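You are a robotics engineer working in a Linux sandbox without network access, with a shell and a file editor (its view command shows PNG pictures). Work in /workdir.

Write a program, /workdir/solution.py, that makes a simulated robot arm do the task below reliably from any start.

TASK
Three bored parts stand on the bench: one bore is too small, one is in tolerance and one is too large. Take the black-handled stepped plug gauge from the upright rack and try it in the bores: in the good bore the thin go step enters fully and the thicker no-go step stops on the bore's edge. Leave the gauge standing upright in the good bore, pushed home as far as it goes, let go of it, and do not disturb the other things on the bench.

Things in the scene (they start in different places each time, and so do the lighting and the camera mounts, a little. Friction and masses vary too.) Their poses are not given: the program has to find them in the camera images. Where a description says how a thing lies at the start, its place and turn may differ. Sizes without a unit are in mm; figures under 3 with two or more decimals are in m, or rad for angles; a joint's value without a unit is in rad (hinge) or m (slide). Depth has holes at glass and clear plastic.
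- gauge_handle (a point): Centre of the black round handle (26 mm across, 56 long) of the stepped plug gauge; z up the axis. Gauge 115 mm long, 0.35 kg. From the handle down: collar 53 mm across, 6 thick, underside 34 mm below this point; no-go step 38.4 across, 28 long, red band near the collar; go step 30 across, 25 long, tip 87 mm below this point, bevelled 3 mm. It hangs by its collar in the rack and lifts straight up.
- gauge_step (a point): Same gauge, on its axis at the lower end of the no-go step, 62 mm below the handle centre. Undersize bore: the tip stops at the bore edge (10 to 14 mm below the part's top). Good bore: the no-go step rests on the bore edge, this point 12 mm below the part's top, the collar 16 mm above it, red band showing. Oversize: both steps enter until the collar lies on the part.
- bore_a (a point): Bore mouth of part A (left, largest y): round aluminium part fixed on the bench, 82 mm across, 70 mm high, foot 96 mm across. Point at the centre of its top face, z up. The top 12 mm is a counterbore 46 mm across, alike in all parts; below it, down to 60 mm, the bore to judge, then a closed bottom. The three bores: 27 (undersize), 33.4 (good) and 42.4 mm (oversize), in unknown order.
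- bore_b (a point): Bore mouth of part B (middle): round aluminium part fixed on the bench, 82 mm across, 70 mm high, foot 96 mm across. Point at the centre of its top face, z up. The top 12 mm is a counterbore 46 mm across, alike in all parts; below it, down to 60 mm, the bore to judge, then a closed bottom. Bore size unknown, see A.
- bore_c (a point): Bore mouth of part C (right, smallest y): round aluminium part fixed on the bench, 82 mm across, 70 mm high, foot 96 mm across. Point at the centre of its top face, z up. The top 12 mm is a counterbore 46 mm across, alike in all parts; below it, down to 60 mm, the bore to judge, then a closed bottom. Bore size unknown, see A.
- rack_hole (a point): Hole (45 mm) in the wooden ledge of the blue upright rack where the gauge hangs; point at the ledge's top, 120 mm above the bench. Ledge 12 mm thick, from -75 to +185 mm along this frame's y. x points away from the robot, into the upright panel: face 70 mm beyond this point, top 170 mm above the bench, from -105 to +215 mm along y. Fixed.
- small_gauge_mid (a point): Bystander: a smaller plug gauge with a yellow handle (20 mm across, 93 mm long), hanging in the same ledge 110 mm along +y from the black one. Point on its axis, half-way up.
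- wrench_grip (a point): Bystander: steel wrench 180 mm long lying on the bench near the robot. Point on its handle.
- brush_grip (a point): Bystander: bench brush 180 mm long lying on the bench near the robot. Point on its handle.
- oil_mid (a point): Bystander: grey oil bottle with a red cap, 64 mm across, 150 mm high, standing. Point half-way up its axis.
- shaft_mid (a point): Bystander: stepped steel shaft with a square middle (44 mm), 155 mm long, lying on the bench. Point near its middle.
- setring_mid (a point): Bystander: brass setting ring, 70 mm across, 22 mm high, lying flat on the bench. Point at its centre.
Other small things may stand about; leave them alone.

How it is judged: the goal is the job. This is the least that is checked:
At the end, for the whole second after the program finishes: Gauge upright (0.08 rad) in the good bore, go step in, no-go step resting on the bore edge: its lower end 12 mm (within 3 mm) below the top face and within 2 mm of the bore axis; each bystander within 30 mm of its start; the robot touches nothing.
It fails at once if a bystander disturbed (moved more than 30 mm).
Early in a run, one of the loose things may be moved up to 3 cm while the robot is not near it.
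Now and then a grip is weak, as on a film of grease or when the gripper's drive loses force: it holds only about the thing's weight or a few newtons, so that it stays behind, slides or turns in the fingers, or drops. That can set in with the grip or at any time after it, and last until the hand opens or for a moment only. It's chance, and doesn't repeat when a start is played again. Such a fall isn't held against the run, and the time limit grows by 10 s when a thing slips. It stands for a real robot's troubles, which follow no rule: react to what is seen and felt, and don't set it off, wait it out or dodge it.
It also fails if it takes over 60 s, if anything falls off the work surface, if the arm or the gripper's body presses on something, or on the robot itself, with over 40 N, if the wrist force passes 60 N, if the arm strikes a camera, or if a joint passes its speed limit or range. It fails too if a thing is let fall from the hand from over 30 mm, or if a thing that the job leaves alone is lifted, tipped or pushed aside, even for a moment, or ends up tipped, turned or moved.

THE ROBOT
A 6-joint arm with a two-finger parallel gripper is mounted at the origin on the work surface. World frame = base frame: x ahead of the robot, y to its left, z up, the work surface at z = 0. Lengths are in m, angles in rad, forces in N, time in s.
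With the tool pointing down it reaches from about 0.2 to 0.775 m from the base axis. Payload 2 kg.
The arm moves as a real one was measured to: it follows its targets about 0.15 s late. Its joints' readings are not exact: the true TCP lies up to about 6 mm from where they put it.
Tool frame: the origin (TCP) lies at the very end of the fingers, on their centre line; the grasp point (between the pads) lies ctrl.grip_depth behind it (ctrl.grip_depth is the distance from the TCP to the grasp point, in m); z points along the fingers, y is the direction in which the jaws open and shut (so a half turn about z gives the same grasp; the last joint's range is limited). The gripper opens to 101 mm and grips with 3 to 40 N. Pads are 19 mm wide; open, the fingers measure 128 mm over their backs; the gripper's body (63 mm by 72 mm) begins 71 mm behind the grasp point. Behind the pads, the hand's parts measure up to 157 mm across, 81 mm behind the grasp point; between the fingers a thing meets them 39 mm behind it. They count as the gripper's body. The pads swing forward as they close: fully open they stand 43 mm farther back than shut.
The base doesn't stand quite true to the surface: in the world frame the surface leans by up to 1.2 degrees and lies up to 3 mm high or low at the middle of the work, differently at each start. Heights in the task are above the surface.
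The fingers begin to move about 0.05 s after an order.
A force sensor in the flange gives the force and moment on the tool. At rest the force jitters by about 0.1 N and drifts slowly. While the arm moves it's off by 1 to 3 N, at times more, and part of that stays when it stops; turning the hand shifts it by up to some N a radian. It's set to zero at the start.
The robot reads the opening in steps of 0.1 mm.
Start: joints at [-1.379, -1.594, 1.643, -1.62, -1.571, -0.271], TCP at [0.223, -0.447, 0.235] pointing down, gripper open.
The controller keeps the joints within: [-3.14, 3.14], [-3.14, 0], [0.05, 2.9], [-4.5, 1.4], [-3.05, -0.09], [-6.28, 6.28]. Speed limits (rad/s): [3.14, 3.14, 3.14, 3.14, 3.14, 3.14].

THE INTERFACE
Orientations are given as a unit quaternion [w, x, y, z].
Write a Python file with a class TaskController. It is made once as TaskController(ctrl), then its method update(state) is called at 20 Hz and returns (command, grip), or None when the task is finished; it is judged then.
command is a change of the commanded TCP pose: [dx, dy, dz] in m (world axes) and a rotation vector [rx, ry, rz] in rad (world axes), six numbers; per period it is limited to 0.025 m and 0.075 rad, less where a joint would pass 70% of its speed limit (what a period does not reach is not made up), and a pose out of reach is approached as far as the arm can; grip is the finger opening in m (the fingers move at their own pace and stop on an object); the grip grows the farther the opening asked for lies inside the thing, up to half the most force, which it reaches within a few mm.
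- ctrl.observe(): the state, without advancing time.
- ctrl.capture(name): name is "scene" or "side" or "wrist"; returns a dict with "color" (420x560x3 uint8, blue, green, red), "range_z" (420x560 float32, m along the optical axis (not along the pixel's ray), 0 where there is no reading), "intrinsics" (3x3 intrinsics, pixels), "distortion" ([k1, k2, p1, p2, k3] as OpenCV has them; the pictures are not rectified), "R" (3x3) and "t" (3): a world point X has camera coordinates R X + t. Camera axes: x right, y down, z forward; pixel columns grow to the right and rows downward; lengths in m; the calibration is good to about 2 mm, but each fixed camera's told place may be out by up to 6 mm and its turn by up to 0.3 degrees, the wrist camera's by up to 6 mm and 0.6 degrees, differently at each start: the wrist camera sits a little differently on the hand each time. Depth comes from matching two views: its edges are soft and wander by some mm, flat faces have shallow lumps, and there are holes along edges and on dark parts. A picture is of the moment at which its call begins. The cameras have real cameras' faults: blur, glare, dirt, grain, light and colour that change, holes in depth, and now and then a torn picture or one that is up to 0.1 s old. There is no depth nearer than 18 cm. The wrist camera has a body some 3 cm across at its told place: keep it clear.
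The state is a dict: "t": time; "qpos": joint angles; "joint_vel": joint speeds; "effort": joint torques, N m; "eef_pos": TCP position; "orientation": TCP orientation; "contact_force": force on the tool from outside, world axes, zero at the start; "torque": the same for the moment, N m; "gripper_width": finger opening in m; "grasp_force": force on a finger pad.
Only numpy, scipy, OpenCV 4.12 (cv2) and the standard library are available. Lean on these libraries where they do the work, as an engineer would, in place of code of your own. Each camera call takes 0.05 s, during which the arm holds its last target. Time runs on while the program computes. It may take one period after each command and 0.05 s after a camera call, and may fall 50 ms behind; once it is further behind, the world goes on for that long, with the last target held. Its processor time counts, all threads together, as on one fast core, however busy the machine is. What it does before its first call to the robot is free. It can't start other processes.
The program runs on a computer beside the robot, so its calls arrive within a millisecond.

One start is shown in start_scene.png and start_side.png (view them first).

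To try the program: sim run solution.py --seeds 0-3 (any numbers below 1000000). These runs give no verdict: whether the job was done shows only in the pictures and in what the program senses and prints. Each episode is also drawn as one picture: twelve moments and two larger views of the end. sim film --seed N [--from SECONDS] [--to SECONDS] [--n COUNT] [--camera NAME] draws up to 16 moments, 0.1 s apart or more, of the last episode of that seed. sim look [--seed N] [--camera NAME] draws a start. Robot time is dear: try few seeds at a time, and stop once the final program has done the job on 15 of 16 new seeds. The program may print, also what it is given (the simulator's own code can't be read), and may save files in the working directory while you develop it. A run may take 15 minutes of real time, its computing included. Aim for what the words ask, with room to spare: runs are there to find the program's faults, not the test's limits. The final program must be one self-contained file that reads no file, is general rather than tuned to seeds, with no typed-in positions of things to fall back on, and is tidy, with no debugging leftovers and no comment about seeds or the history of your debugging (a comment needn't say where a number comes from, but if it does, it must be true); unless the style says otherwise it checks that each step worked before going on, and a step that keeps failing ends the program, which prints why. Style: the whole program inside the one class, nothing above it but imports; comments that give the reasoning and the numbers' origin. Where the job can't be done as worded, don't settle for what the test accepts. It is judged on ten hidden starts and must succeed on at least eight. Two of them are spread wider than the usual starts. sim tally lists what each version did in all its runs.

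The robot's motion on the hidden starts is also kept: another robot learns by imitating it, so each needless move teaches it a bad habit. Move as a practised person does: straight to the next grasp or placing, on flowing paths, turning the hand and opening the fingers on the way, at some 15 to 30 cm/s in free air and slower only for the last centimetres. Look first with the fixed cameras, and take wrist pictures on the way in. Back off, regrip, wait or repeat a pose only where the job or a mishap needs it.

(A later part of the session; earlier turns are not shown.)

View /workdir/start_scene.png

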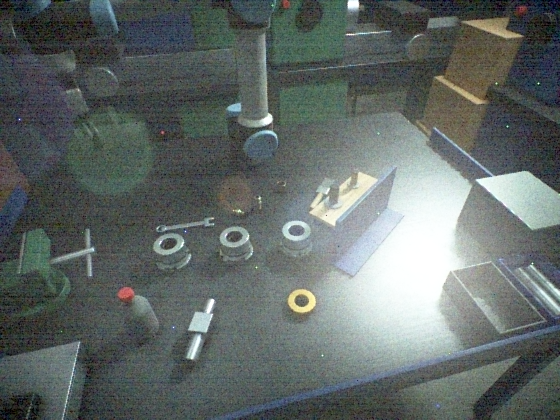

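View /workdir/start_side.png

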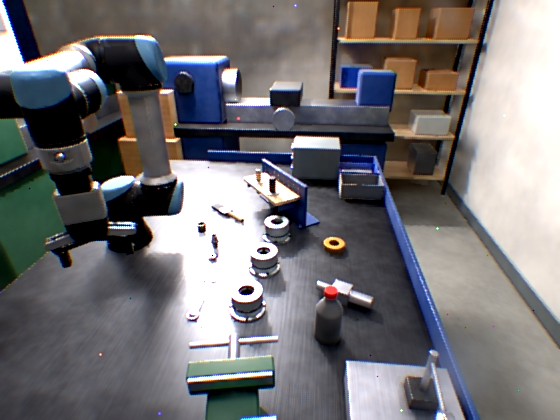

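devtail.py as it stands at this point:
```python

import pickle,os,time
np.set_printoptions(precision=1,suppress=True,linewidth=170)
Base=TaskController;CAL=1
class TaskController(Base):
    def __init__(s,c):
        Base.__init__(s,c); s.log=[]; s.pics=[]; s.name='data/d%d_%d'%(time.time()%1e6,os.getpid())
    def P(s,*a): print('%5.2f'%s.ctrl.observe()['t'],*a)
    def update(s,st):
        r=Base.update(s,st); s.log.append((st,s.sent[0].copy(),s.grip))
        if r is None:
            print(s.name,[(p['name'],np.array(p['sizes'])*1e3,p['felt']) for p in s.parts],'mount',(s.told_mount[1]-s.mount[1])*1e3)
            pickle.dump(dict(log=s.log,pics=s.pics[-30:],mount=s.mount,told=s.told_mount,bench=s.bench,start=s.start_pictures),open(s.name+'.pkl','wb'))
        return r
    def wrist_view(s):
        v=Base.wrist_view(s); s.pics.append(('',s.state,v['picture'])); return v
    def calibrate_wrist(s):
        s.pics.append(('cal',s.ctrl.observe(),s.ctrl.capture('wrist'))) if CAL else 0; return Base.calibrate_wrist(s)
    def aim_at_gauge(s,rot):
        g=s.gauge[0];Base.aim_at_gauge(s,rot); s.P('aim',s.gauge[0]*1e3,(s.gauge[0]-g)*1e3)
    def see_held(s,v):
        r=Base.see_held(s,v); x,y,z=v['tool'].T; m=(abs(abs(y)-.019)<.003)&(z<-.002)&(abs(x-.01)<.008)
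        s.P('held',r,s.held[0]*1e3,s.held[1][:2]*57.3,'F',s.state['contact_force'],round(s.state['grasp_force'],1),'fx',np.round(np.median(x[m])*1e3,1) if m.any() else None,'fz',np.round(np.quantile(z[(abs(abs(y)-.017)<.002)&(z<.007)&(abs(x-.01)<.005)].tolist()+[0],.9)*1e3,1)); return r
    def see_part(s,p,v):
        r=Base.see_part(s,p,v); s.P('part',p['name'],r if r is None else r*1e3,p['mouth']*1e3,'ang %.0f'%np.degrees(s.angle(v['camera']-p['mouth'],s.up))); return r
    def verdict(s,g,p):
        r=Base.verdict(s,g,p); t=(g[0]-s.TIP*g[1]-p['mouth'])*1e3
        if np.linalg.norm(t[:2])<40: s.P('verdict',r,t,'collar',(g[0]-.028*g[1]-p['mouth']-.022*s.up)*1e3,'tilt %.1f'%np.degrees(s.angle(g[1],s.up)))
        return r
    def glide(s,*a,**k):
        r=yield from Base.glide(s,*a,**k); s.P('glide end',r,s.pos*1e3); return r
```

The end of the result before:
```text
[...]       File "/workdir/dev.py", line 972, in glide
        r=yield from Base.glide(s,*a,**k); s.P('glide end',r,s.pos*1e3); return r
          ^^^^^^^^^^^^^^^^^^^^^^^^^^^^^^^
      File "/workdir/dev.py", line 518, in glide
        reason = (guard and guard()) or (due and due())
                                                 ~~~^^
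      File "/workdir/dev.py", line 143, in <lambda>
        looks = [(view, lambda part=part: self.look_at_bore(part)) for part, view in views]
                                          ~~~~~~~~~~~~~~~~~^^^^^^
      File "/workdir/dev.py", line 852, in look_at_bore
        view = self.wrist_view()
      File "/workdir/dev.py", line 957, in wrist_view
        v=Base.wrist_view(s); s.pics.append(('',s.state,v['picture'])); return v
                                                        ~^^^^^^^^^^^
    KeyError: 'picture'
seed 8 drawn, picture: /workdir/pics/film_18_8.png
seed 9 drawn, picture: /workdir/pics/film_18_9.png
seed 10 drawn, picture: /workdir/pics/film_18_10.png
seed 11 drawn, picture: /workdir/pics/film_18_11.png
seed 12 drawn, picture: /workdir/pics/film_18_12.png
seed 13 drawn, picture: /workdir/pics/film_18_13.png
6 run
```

```bash
cd /workdir; wc -l solution.py; grep -c 'def ' solution.py; grep 'def ' solution.py | sed 's/(.*//' | sort | uniq -d; python3 - <<'E'
s=open('devtail.py').read()
s=s.replace("""    def wrist_view(s):
        v=Base.wrist_view(s); s.pics.append(('',s.state,v['picture'])); return v
""","").replace("""    def calibrate_wrist(s):
        s.pics.append(('cal',s.ctrl.observe(),s.ctrl.capture('wrist'))) if CAL else 0; return Base.calibrate_wrist(s)
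""","").replace("Base=TaskController;CAL=1","""Base=TaskController
class Proxy:
    def __init__(s,c,o): s.c=c;s.o=o;s.grip_depth=c.grip_depth;s.observe=c.observe
    def capture(s,n):
        p=s.c.capture(n)
        if n=='wrist': s.o.pics.append(('',s.o.state,p))
        return p""").replace("Base.__init__(s,c)","Base.__init__(s,Proxy(c,s))")
open('devtail.py','w').write(s)
E
cat solution.py devtail.py > dev.py; sim run dev.py --seeds 8-11
```

```text
941 solution.py
75
        def guard
seed 8: ran (10.02 s, 0.27 s of it while the program computed)
  peaks (forces smoothed over 0.04 s; joint_speed as a share of its limit): {'wrist_N': 10.55, 'joint_speed': 0.25}
  printed:
     0.92 part C [ 448.7 -397.3   72.8] [ 449.8 -395.5   72.8] ang 28
     2.42 part B [ 502.6 -180.3   74.6] [ 503.6 -176.4   74.6] ang 25
     2.57 part A [440.4  32.6  73.4] [440.1  31.4  73.4] ang 11
     3.12 aim [458.8 235.4 156.5] [-7.2  1.4  3.9]
     3.52 aim [458.6 236.8 156.7] [-0.2  1.4  0.2]
     3.92 glide end None [458.5 236.7 141.7]
     4.77 held True [  0.4   1.1 -14.7] [0. 0.] F [ 5.9  1.1 -5.7] 18.4 fx 10.6 fz 1.4
     5.57 part A [439.8  33.9  73.9] [439.6  31.5  74. ] ang 25
     5.57 held True [  0.4   0.9 -14.8] [0. 0.] F [ 6.3  1.7 -4.7] 18.4 fx 10.5 fz 2.0
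     6.07 part A [439.9  33.3  73.5] [439.9  33.3  73.9] ang 18
     6.07 held True [  0.2   0.6 -14.9] [0. 0.] F [ 6.4  1.1 -3.4] 18.4 fx 10.5 fz 3.2
     7.72 glide end stopped [439.8  33.9 107. ]
     7.82 held True [  0.4   0.9 -14.6] [0. 0.] F [ 3.5  2.8 12.5] 19.9 fx 10.7 fz 2.6
     7.82 part A [440.   33.8  73.3] [440.   33.8  73.3] ang 24
     7.82 verdict good [  0.2  -0.9 -37.4] collar [ 0.5 -0.7 -0.4] tilt 0.0
     8.57 glide end None [440.3  34.1 165.9]
     8.72 part A [440.4  33.1  73.4] [440.4  33.1  73.4] ang 19
     8.72 verdict good [  0.1   0.4 -37.2] collar [-0.1  0.4 -0.2] tilt 0.4
    The gauge is seated in part A, the good bore.
    data/d217916_26684 [('A', array([33.8]), None), ('B', array([26.2]), None), ('C', array([38.7]), None)] mount [-1.9 -1.2 -0.2]
seed 9: ran (10.45 s, 0.25 s of it while the program computed)
  peaks (forces smoothed over 0.04 s; joint_speed as a share of its limit): {'wrist_N': 9.01, 'joint_speed': 0.21}
  printed:
     1.90 part C [ 491.7 -405.5   75.6] [ 494.5 -400.6   75.6] ang 24
     2.05 part A [442.6 -53.   71.1] [442.8 -52.6  71.1] ang 29
     2.35 part B [568.3 -93.7  71.1] [568.5 -93.2  71.1] ang 5
     3.30 aim [646.  192.4 152. ] [ 4.  -1.6 -0.2]
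     3.70 aim [644.1 189.6 151.6] [-1.9 -2.8 -0.4]
     4.10 glide end None [643.9 189.6 136.6]
     4.95 held True [ -0.4   0.3 -15.4] [0. 0.] F [-1.4  3.3 -4.9] 18.3 fx 10.7 fz 1.2
     6.10 part B [567.3 -92.   70.5] [567.1 -92.8  70.5] ang 26
     6.10 held True [ -0.2   0.4 -15.1] [0. 0.] F [-0.6  3.8 -4.8] 18.4 fx 10.7 fz 3.5
     6.60 part B [567.1 -93.1  70.8] [567.1 -93.1  70.5] ang 18
     6.60 held True [ -0.2   0.4 -15.2] [0. 0.] F [-1.6  3.2 -4.1] 18.4 fx 10.6 fz 3.7
     8.15 glide end stopped [567.7 -92.5 104.3]
     8.25 held True [ -0.3   0.2 -15.2] [0. 0.] F [-4.7  4.1  9.7] 19.7 fx 10.4 fz 3.6
     8.25 part B [566.9 -92.9  70.8] [566.9 -92.9  70.8] ang 24
     8.25 verdict good [ -0.2  -0.2 -36.9] collar [ 0.3 -0.1  0.1] tilt 0.0
     9.00 glide end None [568.5 -92.3 163.9]
     9.15 part B [567.  -92.8  70.8] [567.  -92.8  70.8] ang 19
     9.15 verdict good [  0.2  -0.6 -36.7] collar [0.4 0.2 0.3] tilt 0.7
    The gauge is seated in part B, the good bore.
    data/d217916_26685 [('A', array([26.3]), None), ('B', array([33.4]), None), ('C', array([39.6]), None)] mount [-0.   3.5 -0.5]
seed 10: ran (13.12 s, 0.27 s of it while the program computed)
  peaks (forces smoothed over 0.04 s; joint_speed as a share of its limit): {'wrist_N': 11.81, 'joint_speed': 0.24}
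  printed:
     2.32 part B [487.4 -64.5  75. ] [490.4 -58.2  75.1] ang 3
     2.47 part C [ 499.2 -244.2   72.6] [ 502.2 -238.1   72.6] ang 31
     2.92 part A [564.6  44.3  74.6] [566.3  47.8  74.6] ang 10
     3.47 aim [576.5 254.7 159.8] [-1.5  0.7 -0.9]
     3.87 aim [574.5 251.2 159.1] [-2.  -3.5 -0.8]
     4.27 glide end None [574.3 251.4 144.1]
     5.12 held True [ 0.1 -0.1 11.3] [0. 0.] F [ 1.3 -2.6 -2. ] 7.9 fx 11.5 fz -4.3
     5.12 glide end the gauge slipped in the fingers [575.1 250.8 200.3]
     5.37 held True [-0.6 -0.7 39.2] [0. 0.] F [ 2.1 -2.2 -0.2] 0.0 fx 11.6 fz -3.9
     5.72 part A [563.6  45.5  73.5] [563.6  45.5  73.5] ang 44
    The gauge is neither in the hand nor seated: taking it again.
     6.52 glide end None [573.6 251.6 144.5]
     7.37 held True [  0.3   0.3 -14.2] [0. 0.] F [ 1.8 -1.8 -5.1] 18.4 fx 11.6 fz -2.2
     8.67 part B [486.7 -62.   74.3] [487.9 -57.6  74.5] ang 25
     8.67 held True [  0.2  -0.  -14.5] [0. 0.] F [ 0.9 -1.2 -3.1] 18.4 fx 11.7 fz -0.4
     9.22 part B [486.8 -63.9  74.5] [486.8 -63.9  74.5] ang 19
     9.22 held True [  0.1   0.4 -14.5] [0. 0.] F [ 1.4 -1.5 -3.6] 18.4 fx 11.6 fz -2.1
    10.82 glide end stopped [487.4 -64.2 108.1]
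    10.92 held True [  0.3   0.  -14.4] [0. 0.] F [-1.8 -0.5 14.1] 20.0 fx 11.6 fz -0.1
    10.92 part B [487.3 -64.   74.3] [487.3 -64.   74.3] ang 24
    10.92 verdict good [ -0.9   0.9 -37.3] collar [-0.   0.3 -0.3] tilt 0.3
    11.67 glide end None [488.5 -65.  167. ]
    11.82 part B [486.8 -63.6  74.5] [486.8 -63.6  74.4] ang 19
    11.82 verdict good [ -1.4   0.2 -37. ] collar [-0.4  0.1  0. ] tilt 0.5
    The gauge is seated in part B, the good bore.
    data/d217916_26688 [('A', array([41.7]), None), ('B', array([33.8]), None), ('C', array([25.9]), None)] mount [-4.9 -3.1  4.3]
seed 11: ran (14.0 s, 0.25 s of it while the program computed)
  peaks (forces smoothed over 0.04 s; joint_speed as a share of its limit): {'wrist_N': 9.72, 'joint_speed': 0.23}
  printed:
     0.90 part C None [ 546.  -370.    70.7] ang 39
     2.15 part B [ 450.6 -180.    71.6] [ 451.3 -178.6   71.6] ang 4
     2.45 part A [450.2 -39.7  69.9] [450.2 -39.9  69.9] ang 7
     3.25 aim [506.7 148.  153.3] [ 4.7 -2.   2. ]
     3.65 aim [508.2 151.7 154. ] [1.4 3.7 0.8]
     4.05 glide end None [508.2 151.6 139. ]
     4.90 held True [ -0.1   0.5 -14.1] [0. 0.] F [ 2.3  1.  -4.6] 18.4 fx 11.1 fz -0.1
     5.15 glide end lost [509.9 122.3 221.9]
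     5.50 part A [451.3 -36.5  71.1] [451.3 -36.6  71.1] ang 39
    The gauge is neither in the hand nor seated: taking it again.
     6.05 aim [507.1 154.6 153.2] [-0.2  0.3  0. ]
     6.75 glide end None [507.4 154.4 138.2]
     7.60 held True [  0.9   0.1 -15.4] [3.7 0.1] F [ 1.1  1.1 -4.4] 18.4 fx 11.2 fz 0.3
     9.60 part C [ 546.3 -370.9   74. ] [ 546.3 -370.1   74.1] ang 26
     9.60 held True [  0.9  -0.1 -15.5] [3.7 0.1] F [ 1.9  1.6 -4.1] 18.4 fx 11.4 fz 0.3
    10.10 part C [ 546.3 -370.6   73.2] [ 546.3 -370.6   74. ] ang 20
    10.10 held True [ 0.6  0.2 -7.9] [3.7 0.1] F [ 1.9  0.9 -3.7] 25.0 fx 11.2 fz -1.4
    11.70 glide end stopped [ 549.1 -366.7  114.2]
    11.80 held True [ 0.2  0.2 -7.9] [3.7 0.1] F [-3.9  0.5  9.7] 26.4 fx 11.2 fz -2.3
    11.80 part C [ 546.5 -370.2   73. ] [ 546.5 -370.2   73. ] ang 25
    11.80 verdict good [ -0.9  -1.4 -36.4] collar [1.4 1.5 0.4] tilt 3.6
    12.50 glide end None [ 548.3 -366.   166.4]
    12.70 part C [ 546.4 -370.5   73.2] [ 546.4 -370.5   73.2] ang 21
    12.70 verdict good [  1.5   0.  -36.9] collar [0.9 0.8 0. ] tilt 0.6
    The gauge is seated in part C, the good bore.
    data/d217916_26687 [('A', array([42.4]), None), ('B', array([27.9]), None), ('C', array([], dtype=float64), None)] mount [-5.9  2.9  2.8]
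seed 8 drawn, picture: /workdir/pics/film_22_8.png
seed 9 drawn, picture: /workdir/pics/film_22_9.png
seed 10 drawn, picture: /workdir/pics/film_22_10.png
seed 11 drawn, picture: /workdir/pics/film_22_11.png
4 run
```

```bash
cd /workdir; cat > lg.py <<'E'
import pickle,numpy as np,sys
np.set_printoptions(precision=1,suppress=True,linewidth=150)
d=pickle.load(open(sys.argv[1]+'.pkl','rb'));a,b=map(float,sys.argv[2:4]);k=int(sys.argv[4]) if len(sys.argv)>4 else 1
for st,p,g in d['log'][::k]:
  if a<=st['t']<=b: print('%.2f'%st['t'],p*1e3,st['eef_pos']*1e3,st['contact_force'],st['torque']*100,round(g*1e3,1),round(st['gripper_width']*1e3,1),round(st['grasp_force'],1))
E
python3 lg.py data/d217916_26688 4.2 5.6; echo; python3 lg.py data/d217916_26687 4.0 5.6; echo;  python3 lg.py data/d217916_26687 9.5 10.3; sim film --seed 11 --from 4.7 --to 7.7 --n 16 --camera wrist
```

```text
4.22 [574.3 251.4 144.1] [574.6 251.8 155.8] [ 1.5 -1.1  0. ] [ 0.4 -0.1  7.3] 58.0 58.0 0.0
4.27 [574.3 251.4 144.1] [574.4 251.6 151.1] [ 1.7 -1.5 -0.7] [ 3.2 -0.4  6. ] 15.0 58.0 0.0
4.32 [574.3 251.4 144.1] [574.3 251.5 148. ] [ 1.1 -1.2 -0.5] [ 0.1 -1.6  4.4] 15.0 58.0 0.0
4.37 [574.3 251.4 144.1] [574.3 251.4 146.1] [ 1.5 -2.1 -0.9] [ 2.4 -1.5  4.5] 15.0 53.0 0.0
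4.42 [574.3 251.4 144.1] [574.3 251.4 145.2] [ 1.6 -2.6 -0.3] [ 3.7 -1.3  5.8] 15.0 46.6 0.0
4.47 [574.3 251.4 144.1] [574.3 251.4 144.6] [ 1.3 -2.5  0.2] [ 4.  -0.9  5.3] 15.0 40.2 0.0
4.52 [574.3 251.4 144.1] [574.3 251.4 144.3] [ 1.3 -2.5  0.2] [ 3.2 -1.2  4.9] 15.0 33.9 0.0
4.57 [574.3 251.4 144.1] [574.3 251.4 144.2] [ 1.3 -2.4 -0.2] [ 2.5 -1.3  4.9] 15.0 27.6 0.0
4.62 [574.3 251.4 144.1] [574.5 251.3 144.4] [ 1.1 -2.4  2.6] [-9.8  9.5  5.5] 15.0 25.2 18.3
4.67 [574.3 251.4 145.1] [574.5 251.4 144.4] [ 1.2 -2.7  2.8] [-20.2   5.4   3.4] 15.0 25.2 18.3
4.72 [574.4 251.4 148.1] [574.5 251.4 144.4] [ 1.2 -3.   2.6] [-17.5   2.1   3.9] 15.0 25.2 18.3
4.77 [574.5 251.3 153.1] [574.4 251.3 144.5] [ 2.  -2.6 -1.9] [-11.1 -36.2   4.6] 15.0 25.2 17.9
4.82 [574.6 251.2 160.1] [574.2 251.3 145.1] [ 1.6 -2.7 -2. ] [ -7.7 -15.3   3.2] 15.0 25.5 13.1
4.87 [574.7 251.1 168.8] [574.2 251.2 147. ] [ 1.7 -1.9 -1.7] [-10.6 -14.1   4.1] 15.0 25.6 9.3
4.92 [574.8 251.  177.8] [574.2 251.2 150.7] [ 1.5 -2.  -1.9] [ -9.1 -13.1   5.9] 15.0 25.6 8.8
4.97 [575.  251.  186.8] [574.4 251.2 156. ] [ 1.6 -1.8 -1.9] [-4.1 -8.5  3.2] 15.0 25.6 8.2
5.02 [575.1 250.8 200.3] [574.5 251.2 162.9] [ 0.8 -1.6 -1.4] [11.9  8.   5.7] 15.0 25.6 6.5
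5.07 [575.1 250.8 200.3] [574.7 251.2 170.9] [ 1.3 -2.6 -2. ] [16.5  9.9  3.8] 15.0 25.4 7.9
5.17 [575.1 250.8 200.3] [575.3 251.  188.6] [ 0.9 -2.   1.2] [ 4.8 -2.6  3.3] 15.0 18.8 0.0
5.22 [575.1 250.8 200.3] [575.5 251.  194.3] [ 1.6 -2.2  0.9] [4.3 1.1 6.1] 15.0 15.1 0.0
5.27 [575.1 250.8 200.3] [575.5 250.9 197.3] [ 1.3 -2.3 -0.2] [5.6 0.1 4.7] 15.0 15.0 0.0
5.32 [575.1 250.8 200.3] [575.4 250.9 198.8] [ 2.1 -2.2 -0.2] [4.5 1.2 6.6] 58.0 15.0 0.0
5.42 [575.1 250.8 200.3] [575.2 250.8 199.9] [ 1.8 -1.7 -0.3] [ 3.1 -0.7  5. ] 58.0 15.0 0.0
5.47 [575.1 250.8 200.3] [575.2 250.8 200.1] [ 1.7 -1.7 -0.3] [2.8 0.5 7.1] 58.0 20.0 0.0
5.52 [575.1 250.8 200.3] [575.2 250.8 200.2] [ 1.7 -1.3 -0.2] [2.9 0.8 5. ] 58.0 26.4 0.0
5.57 [575.1 250.8 200.3] [575.2 250.8 200.3] [ 1.3 -1.6 -0. ] [2.6 0.3 5.1] 58.0 32.8 0.0

4.00 [508.2 151.6 139. ] [508.1 151.2 153.3] [2.5 1.6 0.3] [ 2.5  1.5 -0.8] 58.0 58.0 0.0
4.05 [508.2 151.6 139. ] [508.1 151.4 148.1] [1.5 1.7 0.1] [ 1.4 -0.5  0.1] 15.0 58.0 0.0
4.10 [508.2 151.6 139. ] [508.  151.5 144.2] [ 1.9  1.  -0.3] [ 3.8  0.1 -0.1] 15.0 58.0 0.0
4.15 [508.2 151.6 139. ] [508.1 151.5 141.8] [ 1.7  1.1 -0.3] [ 2.1 -0.1 -1.5] 15.0 53.0 0.0
4.20 [508.2 151.6 139. ] [508.1 151.6 140.5] [ 1.7  1.6 -0.5] [ 2.3 -0.1 -0.5] 15.0 46.6 0.0
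4.25 [508.2 151.6 139. ] [508.1 151.6 139.7] [1.8 1.8 0.2] [ 1.3 -1.5 -2.6] 15.0 40.2 0.0
4.30 [508.2 151.6 139. ] [508.2 151.6 139.4] [ 1.7  1.6 -0.1] [ 1.3 -0.5 -1.3] 15.0 33.9 0.0
4.35 [508.2 151.6 139. ] [508.2 151.6 139.2] [1.1 1.1 3.1] [30.  44.5  0.2] 15.0 27.6 1.7
4.40 [508.2 151.6 139. ] [508.3 151.7 139.3] [0.5 1.6 4.8] [13.4 43.9 -0.8] 15.0 25.2 18.1
4.45 [508.2 151.6 140. ] [508.3 151.6 139.3] [0.4 1.6 4.8] [ 4.7 47.8 -0.8] 15.0 25.2 18.2
4.50 [508.2 151.6 143. ] [508.3 151.7 139.3] [0.5 1.1 4.5] [ 7.1 43.3 -2.4] 15.0 25.2 18.2
4.55 [508.2 151.7 148. ] [508.2 151.7 139.5] [ 2.9  1.3 -1.3] [  6.6 -24.    0.5] 15.0 25.2 17.9
4.60 [508.1 151.7 155. ] [507.9 151.6 139.9] [ 1.5  1.5 -4.7] [-0.2  4.5  0.4] 15.0 25.2 18.4
4.65 [508.1 151.7 163.8] [507.7 151.6 141.8] [ 2.1  1.3 -5.3] [ 1.   1.  -1.8] 15.0 25.2 18.4
4.70 [508.  151.8 172.8] [507.7 151.6 145.4] [ 2.2  1.3 -5.6] [-0.5 -0.5 -0.7] 15.0 25.2 18.4
4.75 [508.  151.9 181.8] [507.7 151.7 150.7] [ 2.1  2.4 -5.7] [ 2.  -0.4 -1. ] 15.0 25.2 18.4
4.80 [507.9 151.9 195.3] [507.8 151.7 157.6] [ 1.9  1.8 -4.5] [ 1.8  0.9 -1.6] 15.0 25.2 18.4
4.85 [508.  150.2 208.5] [507.9 151.8 165.5] [ 2.3  1.  -4.6] [ 0.1 -4.1 -2. ] 15.0 25.2 18.4
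4.95 [508.2 146.2 215.1] [508.2 151.9 183.4] [ 2.8  1.  -3.8] [  4.5 -12.6  -1.2] 15.0 25.2 18.4
5.00 [508.6 140.  219.5] [508.  151.5 191.1] [ 1.   1.  -2.8] [27.2 21.5 -1.9] 15.0 25.2 18.5
5.05 [509.2 131.6 221.7] [508.1 150.3 199.5] [ 1.6  1.6 -1.7] [17.9  4.6 -1.2] 15.0 25.1 18.0
5.10 [509.9 122.3 221.9] [508.4 147.5 207.1] [ 1.   2.3 -0.7] [17.1  0.8  0.4] 15.0 23.9 17.0
5.15 [509.9 122.3 221.9] [508.8 142.9 213.1] [1.7 3.1 1.5] [12.8  1.9 -1.5] 58.0 15.8 0.0
5.20 [509.9 122.3 221.9] [509.3 136.6 217.1] [2.  1.6 0.9] [-2.  -0.1 -1.4] 58.0 15.0 0.0
5.25 [509.9 122.3 221.9] [509.6 130.6 219.4] [1.9 0.4 1.1] [-13.4   0.7  -0.6] 58.0 20.1 0.0
5.30 [509.9 122.3 221.9] [509.8 126.8 220.6] [1.4 1.1 0.5] [-10.    0.5   0.9] 58.0 26.4 0.0
5.35 [509.9 122.3 221.9] [509.9 124.6 221.3] [1.3 1.2 0.4] [-6.3  1.8 -0.2] 58.0 32.8 0.0
5.40 [509.9 122.3 221.9] [509.9 123.5 221.6] [1.9 1.5 0.8] [-2.9  2.  -1. ] 58.0 39.1 0.0
5.45 [509.8 123.2 221.7] [509.9 122.9 221.7] [1.8 1.3 0.7] [ 0.8  1.1 -0. ] 58.0 45.4 0.0
5.55 [509.5 126.1 220.8] [509.9 122.4 221.9] [1.6 1.5 0.3] [ 0.1  0.7 -1.1] 58.0 57.4 0.0
5.60 [508.9 130.9 219.4] [509.9 122.6 221.8] [1.7 0.9 0.3] [-3.5 -1.2  0.3] 58.0 58.0 0.0

9.50 [ 542.9 -348.1  223. ] [ 539.1 -290.   224.3] [ 2.6  1.3 -5.1] [4.2 3.3 0.5] 15.0 25.2 18.4
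9.55 [ 545.9 -358.6  217.4] [ 540.1 -304.   224.4] [ 1.9  1.6 -4.1] [10.2  6.1 -0. ] 15.0 25.2 18.4
9.65 [ 547.3 -363.1  210.7] [ 542.  -331.2  223.5] [ 2.2 -0.2 -3.6] [-44.9  11.1  -2. ] 15.0 25.2 18.4
9.70 [ 548.1 -365.6  201.9] [ 543. -341.  222.] [ 1.7  0.3 -2.9] [-11.4   4.8  -1. ] 15.0 25.2 18.4
9.75 [ 548.4 -366.2  194.4] [ 544.5 -349.5  218.9] [ 1.2  1.4 -2.5] [-25.    0.9  -0.8] 15.0 25.2 18.4
9.80 [ 548.6 -366.2  188.4] [ 545.8 -356.1  213.8] [ 2.2 -0.8 -1. ] [-43.7 -24.9  -0.7] 15.0 25.2 18.5
9.85 [ 548.7 -366.2  182.4] [ 546.8 -360.5  207.2] [ 1.6  0.  -2.8] [-6.1 20.2 -0.1] 15.0 25.0 25.0
9.90 [ 548.8 -366.3  176.4] [ 547.4 -363.1  200.2] [ 1.4 -0.1 -3.7] [-15.2  -0.8   0.7] 15.0 25.0 25.0
9.95 [ 548.8 -366.3  170.4] [ 547.9 -364.6  193.7] [ 1.1  0.8 -3.3] [-5.5  0.3 -1.3] 15.0 25.0 25.0
10.00 [ 548.9 -366.3  161.4] [ 548.2 -365.4  187.5] [ 1.9  1.9 -4.3] [-1.6 -0.1 -2.3] 15.0 25.0 25.0
10.05 [ 548.9 -366.4  155.4] [ 548.4 -365.7  181.3] [ 1.9  0.9 -3.7] [ 1.6  4.  -0.4] 15.0 25.0 25.0
10.15 [ 548.9 -366.4  151.8] [ 548.6 -366.   168.8] [ 2.2  1.6 -4.2] [ 7.8  6.6 -0.1] 15.0 25.0 25.0
10.20 [ 548.9 -366.5  148.5] [ 548.6 -366.1  163.9] [ 2.3  0.9 -3.7] [ 1.5  0.6 -1.5] 15.0 25.0 25.0
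10.25 [ 549.  -366.5  146.7] [ 548.7 -366.1  159.5] [ 1.8  1.4 -3.8] [ 2.   2.  -0.2] 15.0 25.0 25.0
10.30 [ 549.  -366.5  145.8] [ 548.7 -366.2  155.2] [ 2.1  0.9 -3.9] [ 2.6  1.8 -1.8] 15.0 25.0 25.0
picture: /workdir/pics/part_0_11.png
```

View /workdir/pics/part_0_11.png

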